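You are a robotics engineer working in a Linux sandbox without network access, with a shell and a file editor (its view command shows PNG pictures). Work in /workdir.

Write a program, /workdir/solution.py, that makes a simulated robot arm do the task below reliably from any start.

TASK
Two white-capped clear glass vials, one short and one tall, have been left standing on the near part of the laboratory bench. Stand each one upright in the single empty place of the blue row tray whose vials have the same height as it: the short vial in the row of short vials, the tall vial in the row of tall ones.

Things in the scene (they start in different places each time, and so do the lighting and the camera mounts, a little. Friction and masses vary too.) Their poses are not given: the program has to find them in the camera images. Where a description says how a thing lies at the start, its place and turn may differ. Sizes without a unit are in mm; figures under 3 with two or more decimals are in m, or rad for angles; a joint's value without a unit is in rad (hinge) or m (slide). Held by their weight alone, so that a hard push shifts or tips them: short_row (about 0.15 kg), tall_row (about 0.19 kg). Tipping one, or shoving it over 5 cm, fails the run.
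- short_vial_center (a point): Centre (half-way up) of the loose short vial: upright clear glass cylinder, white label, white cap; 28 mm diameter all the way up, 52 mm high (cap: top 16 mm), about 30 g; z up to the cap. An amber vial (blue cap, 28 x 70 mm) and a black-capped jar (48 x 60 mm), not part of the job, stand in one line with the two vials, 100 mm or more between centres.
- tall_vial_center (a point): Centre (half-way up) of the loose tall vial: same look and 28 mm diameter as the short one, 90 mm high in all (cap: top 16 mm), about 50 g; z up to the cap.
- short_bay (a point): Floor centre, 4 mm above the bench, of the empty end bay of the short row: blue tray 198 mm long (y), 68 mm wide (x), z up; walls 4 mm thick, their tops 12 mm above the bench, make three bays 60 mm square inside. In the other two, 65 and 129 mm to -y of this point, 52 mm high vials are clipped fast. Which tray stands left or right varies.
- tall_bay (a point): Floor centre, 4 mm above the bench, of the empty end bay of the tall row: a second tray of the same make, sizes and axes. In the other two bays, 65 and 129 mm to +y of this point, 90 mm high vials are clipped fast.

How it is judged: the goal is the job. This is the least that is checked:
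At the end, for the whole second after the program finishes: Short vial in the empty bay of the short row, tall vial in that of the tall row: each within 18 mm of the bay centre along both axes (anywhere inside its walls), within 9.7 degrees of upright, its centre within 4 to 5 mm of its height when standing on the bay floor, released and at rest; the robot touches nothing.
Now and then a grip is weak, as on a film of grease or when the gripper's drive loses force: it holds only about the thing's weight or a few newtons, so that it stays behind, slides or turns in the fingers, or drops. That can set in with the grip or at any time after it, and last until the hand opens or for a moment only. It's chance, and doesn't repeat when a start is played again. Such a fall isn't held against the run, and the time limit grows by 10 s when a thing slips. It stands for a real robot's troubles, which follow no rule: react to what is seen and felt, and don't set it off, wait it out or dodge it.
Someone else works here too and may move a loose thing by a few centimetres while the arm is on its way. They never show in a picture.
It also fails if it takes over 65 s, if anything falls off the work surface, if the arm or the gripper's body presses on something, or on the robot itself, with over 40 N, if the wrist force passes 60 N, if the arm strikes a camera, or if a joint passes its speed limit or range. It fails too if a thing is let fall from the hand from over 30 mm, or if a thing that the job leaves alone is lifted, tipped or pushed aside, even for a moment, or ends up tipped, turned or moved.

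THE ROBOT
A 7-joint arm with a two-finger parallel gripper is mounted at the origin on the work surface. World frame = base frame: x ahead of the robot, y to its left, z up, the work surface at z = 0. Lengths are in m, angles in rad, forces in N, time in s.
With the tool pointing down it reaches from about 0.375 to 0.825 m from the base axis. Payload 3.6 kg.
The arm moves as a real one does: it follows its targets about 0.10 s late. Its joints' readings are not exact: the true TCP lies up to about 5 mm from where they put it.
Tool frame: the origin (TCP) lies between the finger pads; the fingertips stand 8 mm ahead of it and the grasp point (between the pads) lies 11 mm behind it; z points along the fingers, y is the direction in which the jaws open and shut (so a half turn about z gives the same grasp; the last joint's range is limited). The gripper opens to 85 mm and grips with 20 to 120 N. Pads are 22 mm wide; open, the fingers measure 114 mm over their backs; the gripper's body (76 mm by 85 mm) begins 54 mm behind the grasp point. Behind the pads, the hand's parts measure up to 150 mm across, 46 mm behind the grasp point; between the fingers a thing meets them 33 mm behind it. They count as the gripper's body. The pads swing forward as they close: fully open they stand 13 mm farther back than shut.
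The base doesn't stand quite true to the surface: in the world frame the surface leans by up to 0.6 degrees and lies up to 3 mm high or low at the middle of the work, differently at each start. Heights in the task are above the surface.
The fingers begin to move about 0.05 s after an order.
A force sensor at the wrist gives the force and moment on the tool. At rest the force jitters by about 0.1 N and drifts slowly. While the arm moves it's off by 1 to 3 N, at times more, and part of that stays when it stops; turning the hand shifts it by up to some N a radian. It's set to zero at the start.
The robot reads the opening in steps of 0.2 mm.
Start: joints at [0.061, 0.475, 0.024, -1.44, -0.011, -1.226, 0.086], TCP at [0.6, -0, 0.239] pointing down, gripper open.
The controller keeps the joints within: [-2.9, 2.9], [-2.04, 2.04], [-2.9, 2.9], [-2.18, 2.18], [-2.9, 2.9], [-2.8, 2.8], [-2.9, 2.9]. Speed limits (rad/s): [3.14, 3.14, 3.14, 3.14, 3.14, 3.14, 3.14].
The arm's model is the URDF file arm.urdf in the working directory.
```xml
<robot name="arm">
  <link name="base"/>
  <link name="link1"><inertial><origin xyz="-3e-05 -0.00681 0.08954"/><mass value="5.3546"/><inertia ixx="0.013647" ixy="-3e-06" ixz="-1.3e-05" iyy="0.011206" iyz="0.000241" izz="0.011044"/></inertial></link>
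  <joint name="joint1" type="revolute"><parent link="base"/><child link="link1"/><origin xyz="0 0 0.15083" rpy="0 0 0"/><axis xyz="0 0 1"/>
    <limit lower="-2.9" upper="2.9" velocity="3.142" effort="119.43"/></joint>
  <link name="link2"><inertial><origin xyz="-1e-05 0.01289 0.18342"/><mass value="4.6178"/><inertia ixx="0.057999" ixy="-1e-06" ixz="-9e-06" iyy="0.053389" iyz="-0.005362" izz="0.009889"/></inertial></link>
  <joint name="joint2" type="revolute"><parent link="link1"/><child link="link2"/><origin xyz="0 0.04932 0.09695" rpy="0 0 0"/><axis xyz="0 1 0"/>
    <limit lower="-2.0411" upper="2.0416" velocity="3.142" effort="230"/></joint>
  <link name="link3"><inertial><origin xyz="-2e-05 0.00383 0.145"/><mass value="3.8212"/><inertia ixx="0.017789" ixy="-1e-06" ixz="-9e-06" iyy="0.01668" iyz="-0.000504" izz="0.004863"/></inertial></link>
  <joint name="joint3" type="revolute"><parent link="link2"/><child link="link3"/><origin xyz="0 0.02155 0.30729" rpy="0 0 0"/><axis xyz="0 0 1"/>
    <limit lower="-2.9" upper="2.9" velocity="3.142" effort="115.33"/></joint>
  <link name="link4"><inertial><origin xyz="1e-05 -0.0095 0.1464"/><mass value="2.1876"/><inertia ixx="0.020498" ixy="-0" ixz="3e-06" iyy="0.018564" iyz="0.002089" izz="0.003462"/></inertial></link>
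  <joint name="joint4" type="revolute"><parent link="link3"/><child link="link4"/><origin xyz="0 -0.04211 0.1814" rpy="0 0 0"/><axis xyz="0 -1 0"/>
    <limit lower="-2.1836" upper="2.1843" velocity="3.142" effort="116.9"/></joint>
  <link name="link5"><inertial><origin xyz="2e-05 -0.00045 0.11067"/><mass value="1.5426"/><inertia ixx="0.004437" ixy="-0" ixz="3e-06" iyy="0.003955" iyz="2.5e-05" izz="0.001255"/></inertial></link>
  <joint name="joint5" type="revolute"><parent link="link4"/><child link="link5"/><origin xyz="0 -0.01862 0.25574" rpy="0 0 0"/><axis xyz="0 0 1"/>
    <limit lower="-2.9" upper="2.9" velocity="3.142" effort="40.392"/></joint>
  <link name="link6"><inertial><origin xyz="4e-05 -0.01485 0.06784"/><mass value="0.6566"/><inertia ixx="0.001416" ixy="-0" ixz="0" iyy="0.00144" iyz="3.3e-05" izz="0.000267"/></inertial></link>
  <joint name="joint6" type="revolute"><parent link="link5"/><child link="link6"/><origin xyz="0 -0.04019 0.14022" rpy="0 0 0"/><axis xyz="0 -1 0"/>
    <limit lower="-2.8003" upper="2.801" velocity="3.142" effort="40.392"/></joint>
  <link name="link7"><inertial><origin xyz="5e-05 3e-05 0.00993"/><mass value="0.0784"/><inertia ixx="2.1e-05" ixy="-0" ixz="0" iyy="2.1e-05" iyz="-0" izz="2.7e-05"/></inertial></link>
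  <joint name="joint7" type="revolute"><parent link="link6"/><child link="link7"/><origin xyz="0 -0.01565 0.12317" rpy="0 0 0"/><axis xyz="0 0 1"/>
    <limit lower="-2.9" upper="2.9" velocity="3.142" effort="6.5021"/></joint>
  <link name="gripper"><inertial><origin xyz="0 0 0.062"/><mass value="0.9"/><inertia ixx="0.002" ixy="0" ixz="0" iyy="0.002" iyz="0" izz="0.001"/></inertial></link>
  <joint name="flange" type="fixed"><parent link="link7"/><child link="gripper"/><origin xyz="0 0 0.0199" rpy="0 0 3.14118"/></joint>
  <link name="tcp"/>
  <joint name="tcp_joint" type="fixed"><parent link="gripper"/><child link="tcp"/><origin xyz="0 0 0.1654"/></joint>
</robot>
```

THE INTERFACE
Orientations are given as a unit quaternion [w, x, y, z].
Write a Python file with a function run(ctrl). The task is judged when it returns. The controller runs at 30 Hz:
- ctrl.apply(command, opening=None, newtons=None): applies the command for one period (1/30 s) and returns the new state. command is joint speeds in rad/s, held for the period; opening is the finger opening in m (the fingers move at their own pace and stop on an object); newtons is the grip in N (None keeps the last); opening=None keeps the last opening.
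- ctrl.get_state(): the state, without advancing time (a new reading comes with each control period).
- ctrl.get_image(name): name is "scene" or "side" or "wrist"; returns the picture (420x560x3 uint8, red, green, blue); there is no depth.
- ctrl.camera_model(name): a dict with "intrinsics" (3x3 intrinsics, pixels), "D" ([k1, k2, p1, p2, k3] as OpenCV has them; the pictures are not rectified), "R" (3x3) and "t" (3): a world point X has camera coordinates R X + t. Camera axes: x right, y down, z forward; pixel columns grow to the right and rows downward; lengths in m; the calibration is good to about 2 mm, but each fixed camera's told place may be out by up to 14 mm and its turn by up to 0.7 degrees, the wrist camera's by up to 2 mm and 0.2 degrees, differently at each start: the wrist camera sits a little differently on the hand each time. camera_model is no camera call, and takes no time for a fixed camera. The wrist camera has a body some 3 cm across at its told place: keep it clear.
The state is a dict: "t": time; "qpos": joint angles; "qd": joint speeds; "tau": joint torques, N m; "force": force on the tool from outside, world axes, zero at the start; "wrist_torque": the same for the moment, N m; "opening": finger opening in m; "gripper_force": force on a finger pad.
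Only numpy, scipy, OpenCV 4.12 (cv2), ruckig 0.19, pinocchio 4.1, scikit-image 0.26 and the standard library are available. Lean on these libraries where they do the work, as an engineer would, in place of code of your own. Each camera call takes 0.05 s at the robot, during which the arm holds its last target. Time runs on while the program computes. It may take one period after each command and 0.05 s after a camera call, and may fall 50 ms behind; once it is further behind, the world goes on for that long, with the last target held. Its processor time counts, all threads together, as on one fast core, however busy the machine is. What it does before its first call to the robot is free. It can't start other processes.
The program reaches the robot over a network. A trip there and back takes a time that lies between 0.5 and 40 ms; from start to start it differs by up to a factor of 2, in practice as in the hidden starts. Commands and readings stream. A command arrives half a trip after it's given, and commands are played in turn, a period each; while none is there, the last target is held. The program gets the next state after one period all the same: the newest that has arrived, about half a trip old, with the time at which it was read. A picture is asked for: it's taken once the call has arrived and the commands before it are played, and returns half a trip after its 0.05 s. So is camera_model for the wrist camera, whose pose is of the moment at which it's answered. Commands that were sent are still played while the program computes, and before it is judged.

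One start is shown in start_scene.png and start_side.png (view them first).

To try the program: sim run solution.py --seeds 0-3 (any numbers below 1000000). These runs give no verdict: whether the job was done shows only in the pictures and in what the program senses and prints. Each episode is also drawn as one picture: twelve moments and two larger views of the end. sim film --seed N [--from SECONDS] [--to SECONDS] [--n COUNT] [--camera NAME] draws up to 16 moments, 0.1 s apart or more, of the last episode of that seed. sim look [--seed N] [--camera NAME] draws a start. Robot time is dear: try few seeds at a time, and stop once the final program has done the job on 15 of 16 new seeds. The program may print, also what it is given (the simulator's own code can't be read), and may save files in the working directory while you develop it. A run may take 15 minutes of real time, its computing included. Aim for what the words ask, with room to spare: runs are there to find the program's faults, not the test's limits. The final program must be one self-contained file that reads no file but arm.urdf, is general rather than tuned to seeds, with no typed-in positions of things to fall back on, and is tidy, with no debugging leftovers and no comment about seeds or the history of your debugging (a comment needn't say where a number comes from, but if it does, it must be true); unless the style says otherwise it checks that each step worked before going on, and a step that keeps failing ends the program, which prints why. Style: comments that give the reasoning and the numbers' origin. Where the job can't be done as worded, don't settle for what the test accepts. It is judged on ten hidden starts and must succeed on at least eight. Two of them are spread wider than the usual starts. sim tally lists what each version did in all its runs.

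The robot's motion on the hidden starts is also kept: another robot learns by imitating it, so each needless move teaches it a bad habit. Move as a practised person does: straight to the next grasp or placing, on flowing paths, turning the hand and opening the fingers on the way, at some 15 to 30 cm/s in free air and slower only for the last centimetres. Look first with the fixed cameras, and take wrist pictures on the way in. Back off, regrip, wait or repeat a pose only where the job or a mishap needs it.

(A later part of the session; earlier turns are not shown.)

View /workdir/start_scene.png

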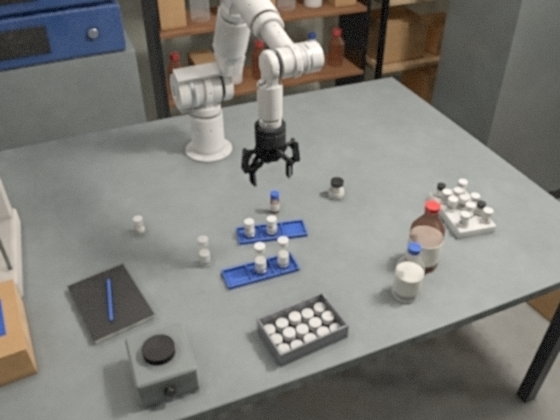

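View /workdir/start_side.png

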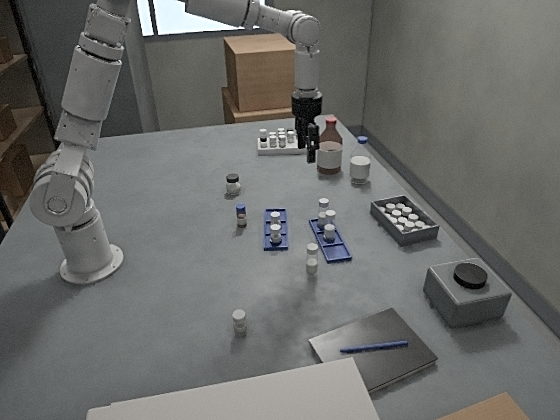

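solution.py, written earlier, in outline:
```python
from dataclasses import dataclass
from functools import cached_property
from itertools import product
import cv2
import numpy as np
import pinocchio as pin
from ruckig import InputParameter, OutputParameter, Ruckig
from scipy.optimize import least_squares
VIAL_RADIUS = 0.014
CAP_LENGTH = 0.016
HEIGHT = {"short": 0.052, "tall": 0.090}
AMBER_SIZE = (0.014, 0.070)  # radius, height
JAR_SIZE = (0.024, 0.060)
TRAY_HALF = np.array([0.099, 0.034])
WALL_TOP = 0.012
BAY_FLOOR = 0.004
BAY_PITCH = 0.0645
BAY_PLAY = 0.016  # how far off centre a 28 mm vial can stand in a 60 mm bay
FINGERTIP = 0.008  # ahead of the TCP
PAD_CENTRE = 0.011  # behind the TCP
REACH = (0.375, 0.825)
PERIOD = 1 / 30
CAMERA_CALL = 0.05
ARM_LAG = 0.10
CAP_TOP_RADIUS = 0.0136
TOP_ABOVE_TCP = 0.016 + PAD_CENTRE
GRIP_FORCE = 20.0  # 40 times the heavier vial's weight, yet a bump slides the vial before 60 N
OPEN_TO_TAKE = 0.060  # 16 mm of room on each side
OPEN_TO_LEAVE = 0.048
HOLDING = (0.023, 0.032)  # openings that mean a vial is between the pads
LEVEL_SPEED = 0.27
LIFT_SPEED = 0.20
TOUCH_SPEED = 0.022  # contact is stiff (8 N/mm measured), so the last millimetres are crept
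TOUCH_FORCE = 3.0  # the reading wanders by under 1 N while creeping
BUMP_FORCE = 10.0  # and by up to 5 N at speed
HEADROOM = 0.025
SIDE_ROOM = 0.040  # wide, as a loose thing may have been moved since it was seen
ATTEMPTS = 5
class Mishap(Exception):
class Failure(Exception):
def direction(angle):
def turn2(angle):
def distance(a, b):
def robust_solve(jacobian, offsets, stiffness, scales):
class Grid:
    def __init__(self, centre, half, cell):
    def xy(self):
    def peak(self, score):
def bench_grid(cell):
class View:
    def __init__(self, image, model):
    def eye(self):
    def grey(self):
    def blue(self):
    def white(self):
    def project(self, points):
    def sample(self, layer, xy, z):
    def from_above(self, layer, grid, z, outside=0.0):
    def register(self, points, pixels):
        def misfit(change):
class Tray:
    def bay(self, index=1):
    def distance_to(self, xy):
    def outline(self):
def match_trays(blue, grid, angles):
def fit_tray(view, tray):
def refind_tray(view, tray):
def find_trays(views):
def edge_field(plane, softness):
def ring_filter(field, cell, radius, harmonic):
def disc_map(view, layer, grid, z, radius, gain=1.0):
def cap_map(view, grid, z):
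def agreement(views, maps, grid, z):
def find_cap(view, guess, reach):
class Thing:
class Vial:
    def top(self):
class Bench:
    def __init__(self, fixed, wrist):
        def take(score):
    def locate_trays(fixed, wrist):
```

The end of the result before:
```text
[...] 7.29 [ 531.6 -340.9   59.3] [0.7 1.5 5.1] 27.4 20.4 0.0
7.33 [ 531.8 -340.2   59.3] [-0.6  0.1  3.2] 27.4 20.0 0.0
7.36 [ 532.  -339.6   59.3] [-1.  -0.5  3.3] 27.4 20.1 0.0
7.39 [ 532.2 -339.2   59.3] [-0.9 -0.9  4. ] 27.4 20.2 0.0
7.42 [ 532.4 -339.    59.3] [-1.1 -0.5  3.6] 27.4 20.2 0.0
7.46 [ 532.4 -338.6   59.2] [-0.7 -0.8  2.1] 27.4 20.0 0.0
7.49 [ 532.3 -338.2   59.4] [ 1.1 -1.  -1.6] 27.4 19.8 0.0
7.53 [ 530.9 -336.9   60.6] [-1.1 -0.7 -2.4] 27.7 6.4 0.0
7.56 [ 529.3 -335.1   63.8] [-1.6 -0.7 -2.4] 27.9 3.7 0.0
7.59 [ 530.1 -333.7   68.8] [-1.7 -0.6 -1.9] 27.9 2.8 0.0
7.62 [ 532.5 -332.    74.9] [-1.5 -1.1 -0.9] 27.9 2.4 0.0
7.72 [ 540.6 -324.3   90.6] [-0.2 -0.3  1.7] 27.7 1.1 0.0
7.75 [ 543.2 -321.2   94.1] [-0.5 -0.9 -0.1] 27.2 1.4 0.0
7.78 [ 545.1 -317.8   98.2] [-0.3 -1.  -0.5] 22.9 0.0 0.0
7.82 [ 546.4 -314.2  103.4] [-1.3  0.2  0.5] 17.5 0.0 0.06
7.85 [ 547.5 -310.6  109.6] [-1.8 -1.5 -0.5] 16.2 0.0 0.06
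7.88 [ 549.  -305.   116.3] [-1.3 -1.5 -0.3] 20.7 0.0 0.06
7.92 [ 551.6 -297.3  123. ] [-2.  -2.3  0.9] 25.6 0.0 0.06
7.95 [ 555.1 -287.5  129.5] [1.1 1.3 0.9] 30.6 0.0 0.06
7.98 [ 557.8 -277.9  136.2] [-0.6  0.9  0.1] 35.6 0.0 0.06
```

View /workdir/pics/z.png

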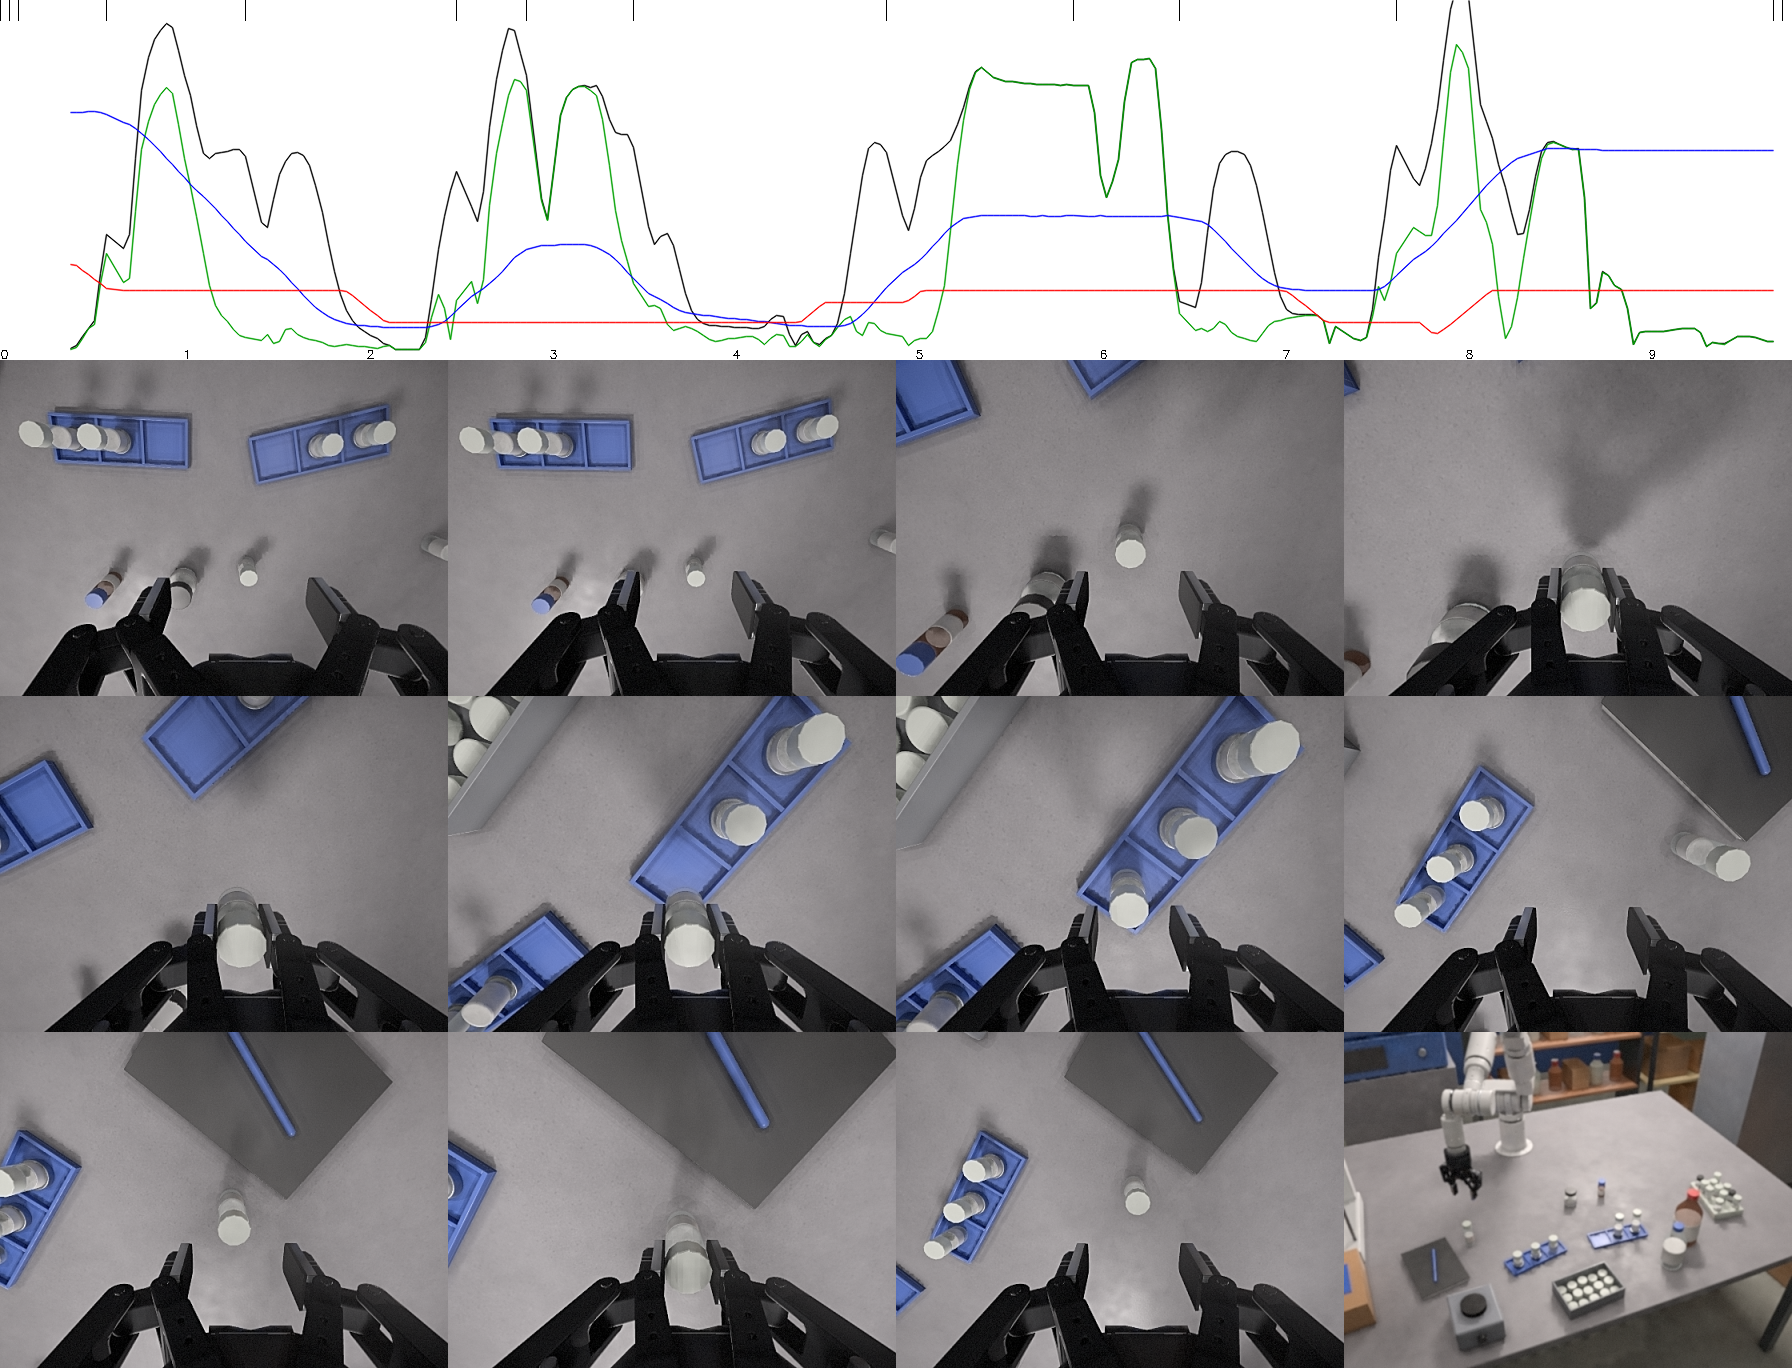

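```bash
cd /workdir; cat > cmd.py.txt <<'E'
import sys,pickle
from solution import *
np.set_printoptions(precision=1,suppress=True,linewidth=200)
d=pickle.load(open(f'data/run_{sys.argv[1]}.pkl','rb'))
m=pin.buildModelFromUrdf('arm.urdf');D=m.createData();F=m.getFrameId('tcp')
def fk(q): pin.framesForwardKinematics(m,D,q);return D.oMf[F].copy()
q=d['P'][2][1]['qpos'].copy()
for s,v,o in d['L']:
    q=q+v/30
    if float(sys.argv[2])<s['t']<float(sys.argv[3]): print('%.2f'%s['t'],fk(q).translation*1e3,fk(s['qpos']).translation*1e3,(s['qpos']-q)*1e3)
E
python cmd.py.txt 15457335 5.8 7.5;python cmd.py.txt 15457335 7.7 9.8
```

```text
5.83 [ 587.7 -239.5  131.5] [ 600.8 -217.4  134. ] [42.5  2.7 -0.9 11.4 -5.6 -4.4 37.2]
5.86 [ 584.1 -247.6  131.5] [ 597.2 -225.5  134. ] [42.7  2.1 -1.  10.2 -5.5 -3.9 37.2]
5.94 [ 580.4 -255.6  131.5] [ 588.2 -245.6  134. ] [22.3  0.8 -1.3  7.8 -5.3 -2.5 23.5]
5.97 [ 576.5 -263.6  131.5] [ 584.7 -253.7  134. ] [25.3  1.2 -4.4  7.8 -5.2 -1.4 29.2]
6.01 [ 572.6 -271.6  131.5] [ 581.3 -259.8  134.1] [29.8  0.9 -6.   7.3 -5.1 -1.8 33.5]
6.04 [ 568.7 -279.7  131.5] [ 579.5 -264.1  133.9] [33.2  0.6 -2.6  6.8 -4.1 -1.2 35.8]
6.08 [ 564.8 -287.7  131.5] [ 577.4 -269.2  133.7] [38.9  0.3 -3.   5.8 -3.9  0.7 37.3]
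6.11 [ 560.9 -295.7  131.5] [ 574.8 -274.2  133.7] [44.2 -0.2 -3.2  4.9 -3.8  0.9 37.6]
6.14 [ 557.  -303.6  131.6] [ 571.6 -280.5  133.7] [46.4 -0.7 -2.7  4.  -3.3  0.7 37.5]
6.17 [ 553.1 -311.   131.6] [ 567.3 -289.   133.7] [45.2 -0.9 -3.3  3.4 -3.3  1.1 37. ]
6.21 [ 549.2 -317.6  131.6] [ 562.9 -297.6  133.7] [42.1 -0.6 -3.3  3.9 -3.2  0.8 35.5]
6.24 [ 545.3 -323.   131.6] [ 558.3 -306.1  133.7] [37.2  0.4 -3.1  5.9 -3.4 -0.  33. ]
6.28 [ 541.6 -327.3  131.6] [ 553.5 -314.6  133.7] [30.4  2.  -2.7  8.8 -3.6 -1.3 29.6]
6.31 [ 538.6 -330.5  131.6] [ 548.7 -323.   133.8] [22.2  3.3 -2.9 11.2 -4.  -1.9 25.4]
6.34 [ 536.5 -332.5  131.1] [ 544.  -330.7  134. ] [16.1  3.2 -6.9 12.1 -4.7 -0.7 20.4]
6.38 [ 535.4 -333.6  129.7] [ 540.4 -335.2  134. ] [ 9.7  1.  -7.  12.5 -4.5 -3.3 15.2]
6.41 [ 535. -334.  127.] [ 537.7 -337.3  133.6] [ 5.1 -2.4 -6.5 12.9 -4.4 -8.6 10.1]
6.44 [ 535.4 -333.1  123. ] [ 536.  -338.1  132.6] [ -0.1  -6.5  -5.2  14.3  -4.4 -15.9   4.2]
6.53 [ 535.7 -332.5  117.8] [ 536.6 -336.9  129.7] [ -1.7 -11.7  -2.5  12.3  -4.  -15.3  -0.4]
6.56 [ 535.1 -332.6  111.6] [ 537.3 -336.6  128.4] [ -0.1 -16.7  -2.6  17.3  -4.2 -23.2   0. ]
6.59 [ 534.2 -332.5  105. ] [ 537.9 -336.2  125.4] [  1.5 -20.2  -2.6  22.   -4.3 -29.7   0.7]
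6.62 [ 533.4 -332.5   98.3] [ 538.  -335.7  120.7] [  3.1 -22.1  -2.7  24.2  -4.3 -33.5   1.1]
6.66 [ 533.  -332.6   91.7] [ 537.8 -334.8  114.7] [  4.5 -23.6  -2.8  23.8  -4.2 -35.4   1.1]
6.69 [ 532.8 -332.7   85.1] [ 537.3 -333.9  108.3] [  5.8 -24.9  -3.   22.3  -3.8 -36.6   0.9]
6.72 [ 532.6 -333.    78.5] [ 537.2 -333.2  101.8] [  7.2 -26.   -3.2  20.7  -3.6 -36.6   0.9]
6.76 [ 532.4 -333.3   72.2] [ 537.1 -332.7   95.2] [  8.6 -26.2  -3.2  19.3  -3.5 -35.8   1. ]
6.79 [ 532.  -333.7   66.8] [ 537.1 -332.3   88.6] [  9.8 -25.2  -3.2  17.6  -3.3 -33.5   1.2]
6.83 [ 531.7 -334.    62.6] [ 537.1 -332.    82.2] [ 10.9 -22.9  -3.1  15.5  -3.2 -29.4   1.4]
6.86 [ 531.4 -334.4   59.8] [ 536.9 -331.7   76.3] [ 11.5 -19.4  -2.7  12.9  -3.  -23.9   1.6]
6.89 [ 531.2 -334.9   58.3] [ 536.5 -331.9   71.2] [ 11.6 -15.2  -2.5  10.1  -3.  -17.6   1.8]
6.92 [ 531.  -335.2   57.7] [ 536.  -332.4   67.2] [ 11.1 -11.   -2.4   7.6  -3.  -11.3   1.9]
6.96 [ 530.8 -335.5   57.5] [ 535.5 -333.1   64.3] [10.3 -7.5 -2.4  5.7 -3.  -6.4  1.9]
6.99 [ 530.7 -335.7   57.3] [ 535.  -333.9   62.4] [ 9.2 -5.3 -2.5  4.7 -2.9 -3.2  1.6]
7.03 [ 530.7 -335.9   57.2] [ 534.6 -334.9   61.3] [ 7.8 -4.1 -2.5  4.2 -2.9 -1.3  1.4]
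7.06 [ 530.7 -335.9   57. ] [ 534.1 -335.9   60.7] [ 6.1 -3.3 -2.5  4.1 -2.9 -0.1  1. ]
7.09 [ 530.7 -335.8   56.9] [ 533.7 -336.8   60.2] [ 4.3 -2.7 -2.5  4.2 -2.9  0.7  0.6]
7.12 [ 530.8 -335.6   56.9] [ 533.1 -337.8   59.9] [ 2.1 -2.2 -2.5  4.2 -2.9  1.2  0.2]
7.16 [ 530.9 -335.3   56.9] [ 532.5 -338.8   59.6] [-0.1 -1.8 -2.5  4.1 -2.9  1.6 -0.3]
7.19 [ 531.1 -335.    56.9] [ 531.8 -339.7   59.4] [-2.7 -1.5 -2.5  4.1 -2.9  1.9 -1. ]
7.22 [ 531.4 -334.5   56.9] [ 531.2 -340.7   59.3] [-5.3 -1.2 -2.5  4.  -2.9  2.1 -1.8]
7.26 [ 531.7 -334.    57. ] [ 531.1 -341.5   59.4] [-6.9 -1.2 -3.3  4.  -2.9  3.3 -2.5]
7.29 [ 532.1 -333.3   57. ] [ 531.6 -340.9   59.3] [-7.5 -1.  -2.5  4.4 -2.8  3.  -3.2]
7.33 [ 532.1 -333.3   57.1] [ 531.8 -340.2   59.3] [-6.3 -1.  -2.6  4.2 -2.9  2.8 -2.2]
7.36 [ 532.1 -333.3   57.6] [ 532.  -339.6   59.3] [-5.3 -0.3 -2.7  3.9 -2.9  3.4 -1.4]
7.39 [ 532.1 -333.3   59. ] [ 532.2 -339.2   59.3] [-4.5  1.6 -2.8  3.1 -2.8  6.1 -0.9]
7.42 [ 532.1 -333.3   61.7] [ 532.4 -339.    59.3] [-3.8  5.  -3.   1.5 -2.6 11.1 -0.7]
7.46 [ 532.1 -333.3   65.7] [ 532.4 -338.6   59.2] [-3.3 10.3 -3.3 -1.2 -2.2 18.4 -1.1]
7.49 [ 532.8 -332.4   70.9] [ 532.3 -338.2   59.4] [-4.6 16.4 -3.1 -5.3 -2.1 27.8 -4.9]
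7.72 [ 544.7 -315.6  103.8] [ 540.6 -324.3   90.6] [-14.   16.6   0.9  -8.7  -5.3  25.3 -27.1]
7.75 [ 547.6 -308.9  110.5] [ 543.2 -321.2   94.1] [-19.6  21.6   1.7  -9.2  -5.9  32.6 -37.9]
7.78 [ 550.4 -301.3  117.2] [ 545.1 -317.8   98.2] [-26.7  26.    2.3  -8.6  -6.2  36.7 -47. ]
7.82 [ 553.1 -293.2  123.9] [ 546.4 -314.2  103.4] [-34.5  28.9   2.3  -7.4  -6.1  37.8 -53.3]
7.85 [ 555.5 -284.8  130.5] [ 547.5 -310.6  109.6] [-39.2  31.1  -1.   -5.5  -6.2  38.2 -54.8]
7.88 [ 557.1 -276.5  137.2] [ 549.  -305.   116.3] [-40.2  33.   -4.5  -2.7  -5.9  37.2 -50.6]
7.92 [ 557.8 -268.7  143.8] [ 551.6 -297.3  123. ] [-39.2  35.   -5.    0.9  -5.2  35.9 -43.4]
7.95 [ 557.8 -261.8  150.5] [ 555.1 -287.5  129.5] [-36.3  36.6  -1.8   3.7  -4.4  35.3 -36.6]
7.98 [ 557.5 -256.1  157.2] [ 557.8 -277.9  136.2] [-28.9  37.3  -2.5   4.8  -3.3  35.7 -30.1]
8.02 [ 557.1 -251.5  163.9] [ 560.2 -268.3  143.4] [-19.7  36.5  -3.1   4.5  -2.8  36.  -24.2]
8.05 [ 556.7 -248.   170.5] [ 562.2 -259.7  150.6] [-11.6  34.4  -2.4   2.5  -1.8  37.5 -19. ]
8.08 [ 556.4 -245.6  177.1] [ 562.3 -254.5  157.5] [ -6.6  32.   -3.4  -1.1  -1.3  39.9 -14.3]
8.12 [ 555.8 -244.7  183.3] [ 561.2 -250.3  164. ] [-1.2 28.9 -4.6 -5.8 -0.5 40.2 -8.4]
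8.15 [ 555.2 -245.1  188.6] [ 559.5 -246.5  170.2] [ 5.  25.1 -5.2 -9.9  0.2 36.9 -2.3]
8.18 [ 554.7 -246.6  192.7] [ 558.3 -243.9  176.2] [ 10.8  20.   -5.3 -13.    0.7  32.6   3.4]
8.22 [ 554.4 -248.9  195.4] [ 557.9 -243.3  182. ] [ 15.5  14.4  -5.3 -14.1   0.4  28.7   8.2]
8.25 [ 554.  -252.1  197. ] [ 557.6 -243.6  187. ] [ 20.3   8.6  -5.4 -14.   -0.2  23.6  13.5]
8.28 [ 553.7 -256.4  197.7] [ 557.5 -244.8  191. ] [ 25.1   3.2  -5.2 -14.   -0.4  19.   17.5]
8.32 [ 553.3 -261.7  198. ] [ 557.4 -247.1  193.9] [ 29.7  -1.5  -5.1 -14.8  -0.5  15.9  21.3]
8.35 [ 552.9 -267.7  198.3] [ 557.1 -250.8  195.9] [ 33.4  -5.2  -5.3 -16.6  -0.6  14.4  24.7]
8.38 [ 552.6 -274.2  198.6] [ 556.4 -255.6  197.8] [ 35.8  -9.3  -5.6 -19.1  -0.4  13.9  27.2]
8.42 [ 552.2 -280.7  198.8] [ 556.  -261.6  200. ] [ 36.9 -13.1  -6.  -20.   -0.7  13.3  28.5]
8.45 [ 551.8 -286.8  198.6] [ 555.7 -268.3  201.3] [ 36.3 -15.2  -6.4 -19.6  -1.   12.5  28.6]
8.48 [ 551.5 -292.3  198.4] [ 555.  -275.3  201.9] [ 33.9 -15.7  -6.5 -18.4  -1.3  11.2  27.4]
8.52 [ 551.1 -296.6  198.1] [ 554.2 -282.1  201.9] [ 29.8 -14.7  -6.3 -16.   -1.5   9.8  24.8]
8.55 [ 550.8 -299.9  197.9] [ 553.3 -288.9  201.7] [ 23.8 -12.7  -5.9 -12.7  -1.7   8.3  21.3]
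8.58 [ 550.4 -301.9  197.8] [ 552.  -295.4  201.2] [16.1 -9.9 -5.3 -8.8 -2.   6.9 17.1]
8.62 [ 550.2 -302.7  197.7] [ 550.5 -301.9  200.7] [ 6.6 -6.9 -4.8 -4.6 -2.2  6.  12.6]
8.65 [ 550.2 -302.4  197.7] [ 548.8 -308.4  200.5] [ 0.3 -3.8 -9.7 -1.  -3.1  7.9  8. ]
8.68 [ 550.7 -301.2  197.7] [ 547.6 -311.6  200.5] [-5.8 -2.1 -9.7  1.5 -6.   6.1  3.7]
8.72 [ 550.7 -301.2  197.7] [ 548.  -311.1  200.2] [-6.7 -1.4 -8.5  2.4 -4.2  5.   2.4]
8.75 [ 550.7 -301.2  197.7] [ 548.8 -308.8  199.9] [-6.6 -1.1 -4.2  2.8 -4.1  2.5  1.7]
8.78 [ 551.  -300.7  197.7] [ 549.9 -306.3  199.5] [-5.3 -0.8 -2.1  2.7 -3.7  1.1  0.3]
8.82 [ 551.2 -300.6  197.8] [ 551.  -304.4  199.5] [-2.5 -0.8 -1.6  2.4 -3.7  1.4 -0.1]
8.85 [ 551.2 -300.7  197.8] [ 552.2 -302.6  199.5] [ 0.7 -0.8 -1.4  2.5 -3.7  1.6 -0. ]
8.88 [ 551.1 -301.   197.9] [ 553.2 -301.   199.5] [ 4.1 -0.7 -1.1  2.6 -3.6  1.7  0.6]
8.92 [ 550.8 -301.5  197.9] [ 553.7 -300.4  199.6] [ 5.7 -0.6 -0.5  2.9 -3.6  1.8  1.5]
8.95 [ 550.5 -302.   197.9] [ 553.6 -300.9  199.6] [ 5.8 -0.5 -0.7  3.1 -3.7  1.9  2.3]
8.98 [ 550.4 -302.3  198. ] [ 553.3 -301.5  199.6] [ 5.4 -0.4 -0.7  3.2 -3.7  1.9  2.6]
9.02 [ 550.2 -302.5  198. ] [ 553.1 -302.   199.6] [ 4.8 -0.3 -0.6  3.3 -3.7  2.   2.4]
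9.05 [ 550.1 -302.7  198.1] [ 552.8 -302.6  199.6] [ 4.1 -0.2 -0.6  3.3 -3.8  2.   2.1]
9.08 [ 550.  -302.8  198.1] [ 552.5 -303.1  199.6] [ 3.3 -0.1 -0.6  3.4 -3.8  2.1  1.9]
9.12 [ 550.  -302.8  198.1] [ 552.2 -303.7  199.6] [ 2.5 -0.  -0.6  3.4 -3.8  2.1  1.6]
9.15 [ 549.9 -302.9  198.2] [ 551.9 -304.3  199.7] [ 1.6  0.  -0.7  3.5 -3.8  2.2  1.4]
9.18 [ 549.9 -302.8  198.2] [ 551.5 -304.9  199.7] [ 0.6  0.1 -1.   3.5 -3.8  2.2  1. ]
9.22 [ 550.  -302.7  198.2] [ 551.2 -305.5  199.7] [-0.5  0.2 -1.2  3.5 -3.8  2.3  0.7]
9.25 [ 550.1 -302.5  198.3] [ 550.8 -306.1  199.7] [-1.7  0.2 -1.5  3.5 -3.7  2.3  0.4]
9.28 [ 550.2 -302.3  198.3] [ 550.5 -306.8  199.7] [-3.   0.3 -1.7  3.5 -3.7  2.4 -0.1]
9.32 [ 550.3 -302.   198.3] [ 550.2 -307.1  199.7] [-3.6  0.3 -2.4  3.5 -3.7  2.4 -0.6]
9.35 [ 550.5 -301.7  198.3] [ 550.4 -306.9  199.8] [-3.8  0.4 -2.5  3.6 -3.6  2.5 -1.2]
9.38 [ 550.6 -301.5  198.4] [ 550.4 -306.7  199.7] [-3.9  0.4 -2.5  3.6 -3.6  2.5 -1.5]
9.42 [ 550.7 -301.2  198.4] [ 550.5 -306.6  199.8] [-3.9  0.5 -2.6  3.6 -3.6  2.5 -1.4]
9.45 [ 550.8 -301.   198.4] [ 550.6 -306.4  199.8] [-3.9  0.5 -2.7  3.6 -3.6  2.5 -1.2]
9.48 [ 550.9 -300.9  198.4] [ 550.8 -306.   199.8] [-3.6  0.5 -2.7  3.6 -3.5  2.6 -1. ]
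9.52 [ 551.  -300.7  198.4] [ 551.1 -305.6  199.7] [-3.   0.6 -2.7  3.6 -3.5  2.6 -0.8]
9.55 [ 551.  -300.6  198.5] [ 551.3 -305.2  199.8] [-2.5  0.6 -2.7  3.6 -3.5  2.7 -0.6]
9.58 [ 551.  -300.6  198.5] [ 551.5 -304.8  199.7] [-1.9  0.7 -2.7  3.6 -3.5  2.7 -0.3]
9.62 [ 551.  -300.5  198.5] [ 551.7 -304.5  199.8] [-1.3  0.7 -2.7  3.6 -3.5  2.7 -0.1]
9.65 [ 551.  -300.5  198.5] [ 551.8 -304.2  199.8] [-0.8  0.8 -2.7  3.6 -3.5  2.8  0.2]
9.68 [ 551.  -300.6  198.6] [ 552.  -304.   199.7] [-0.3  0.8 -2.7  3.6 -3.5  2.8  0.4]
```

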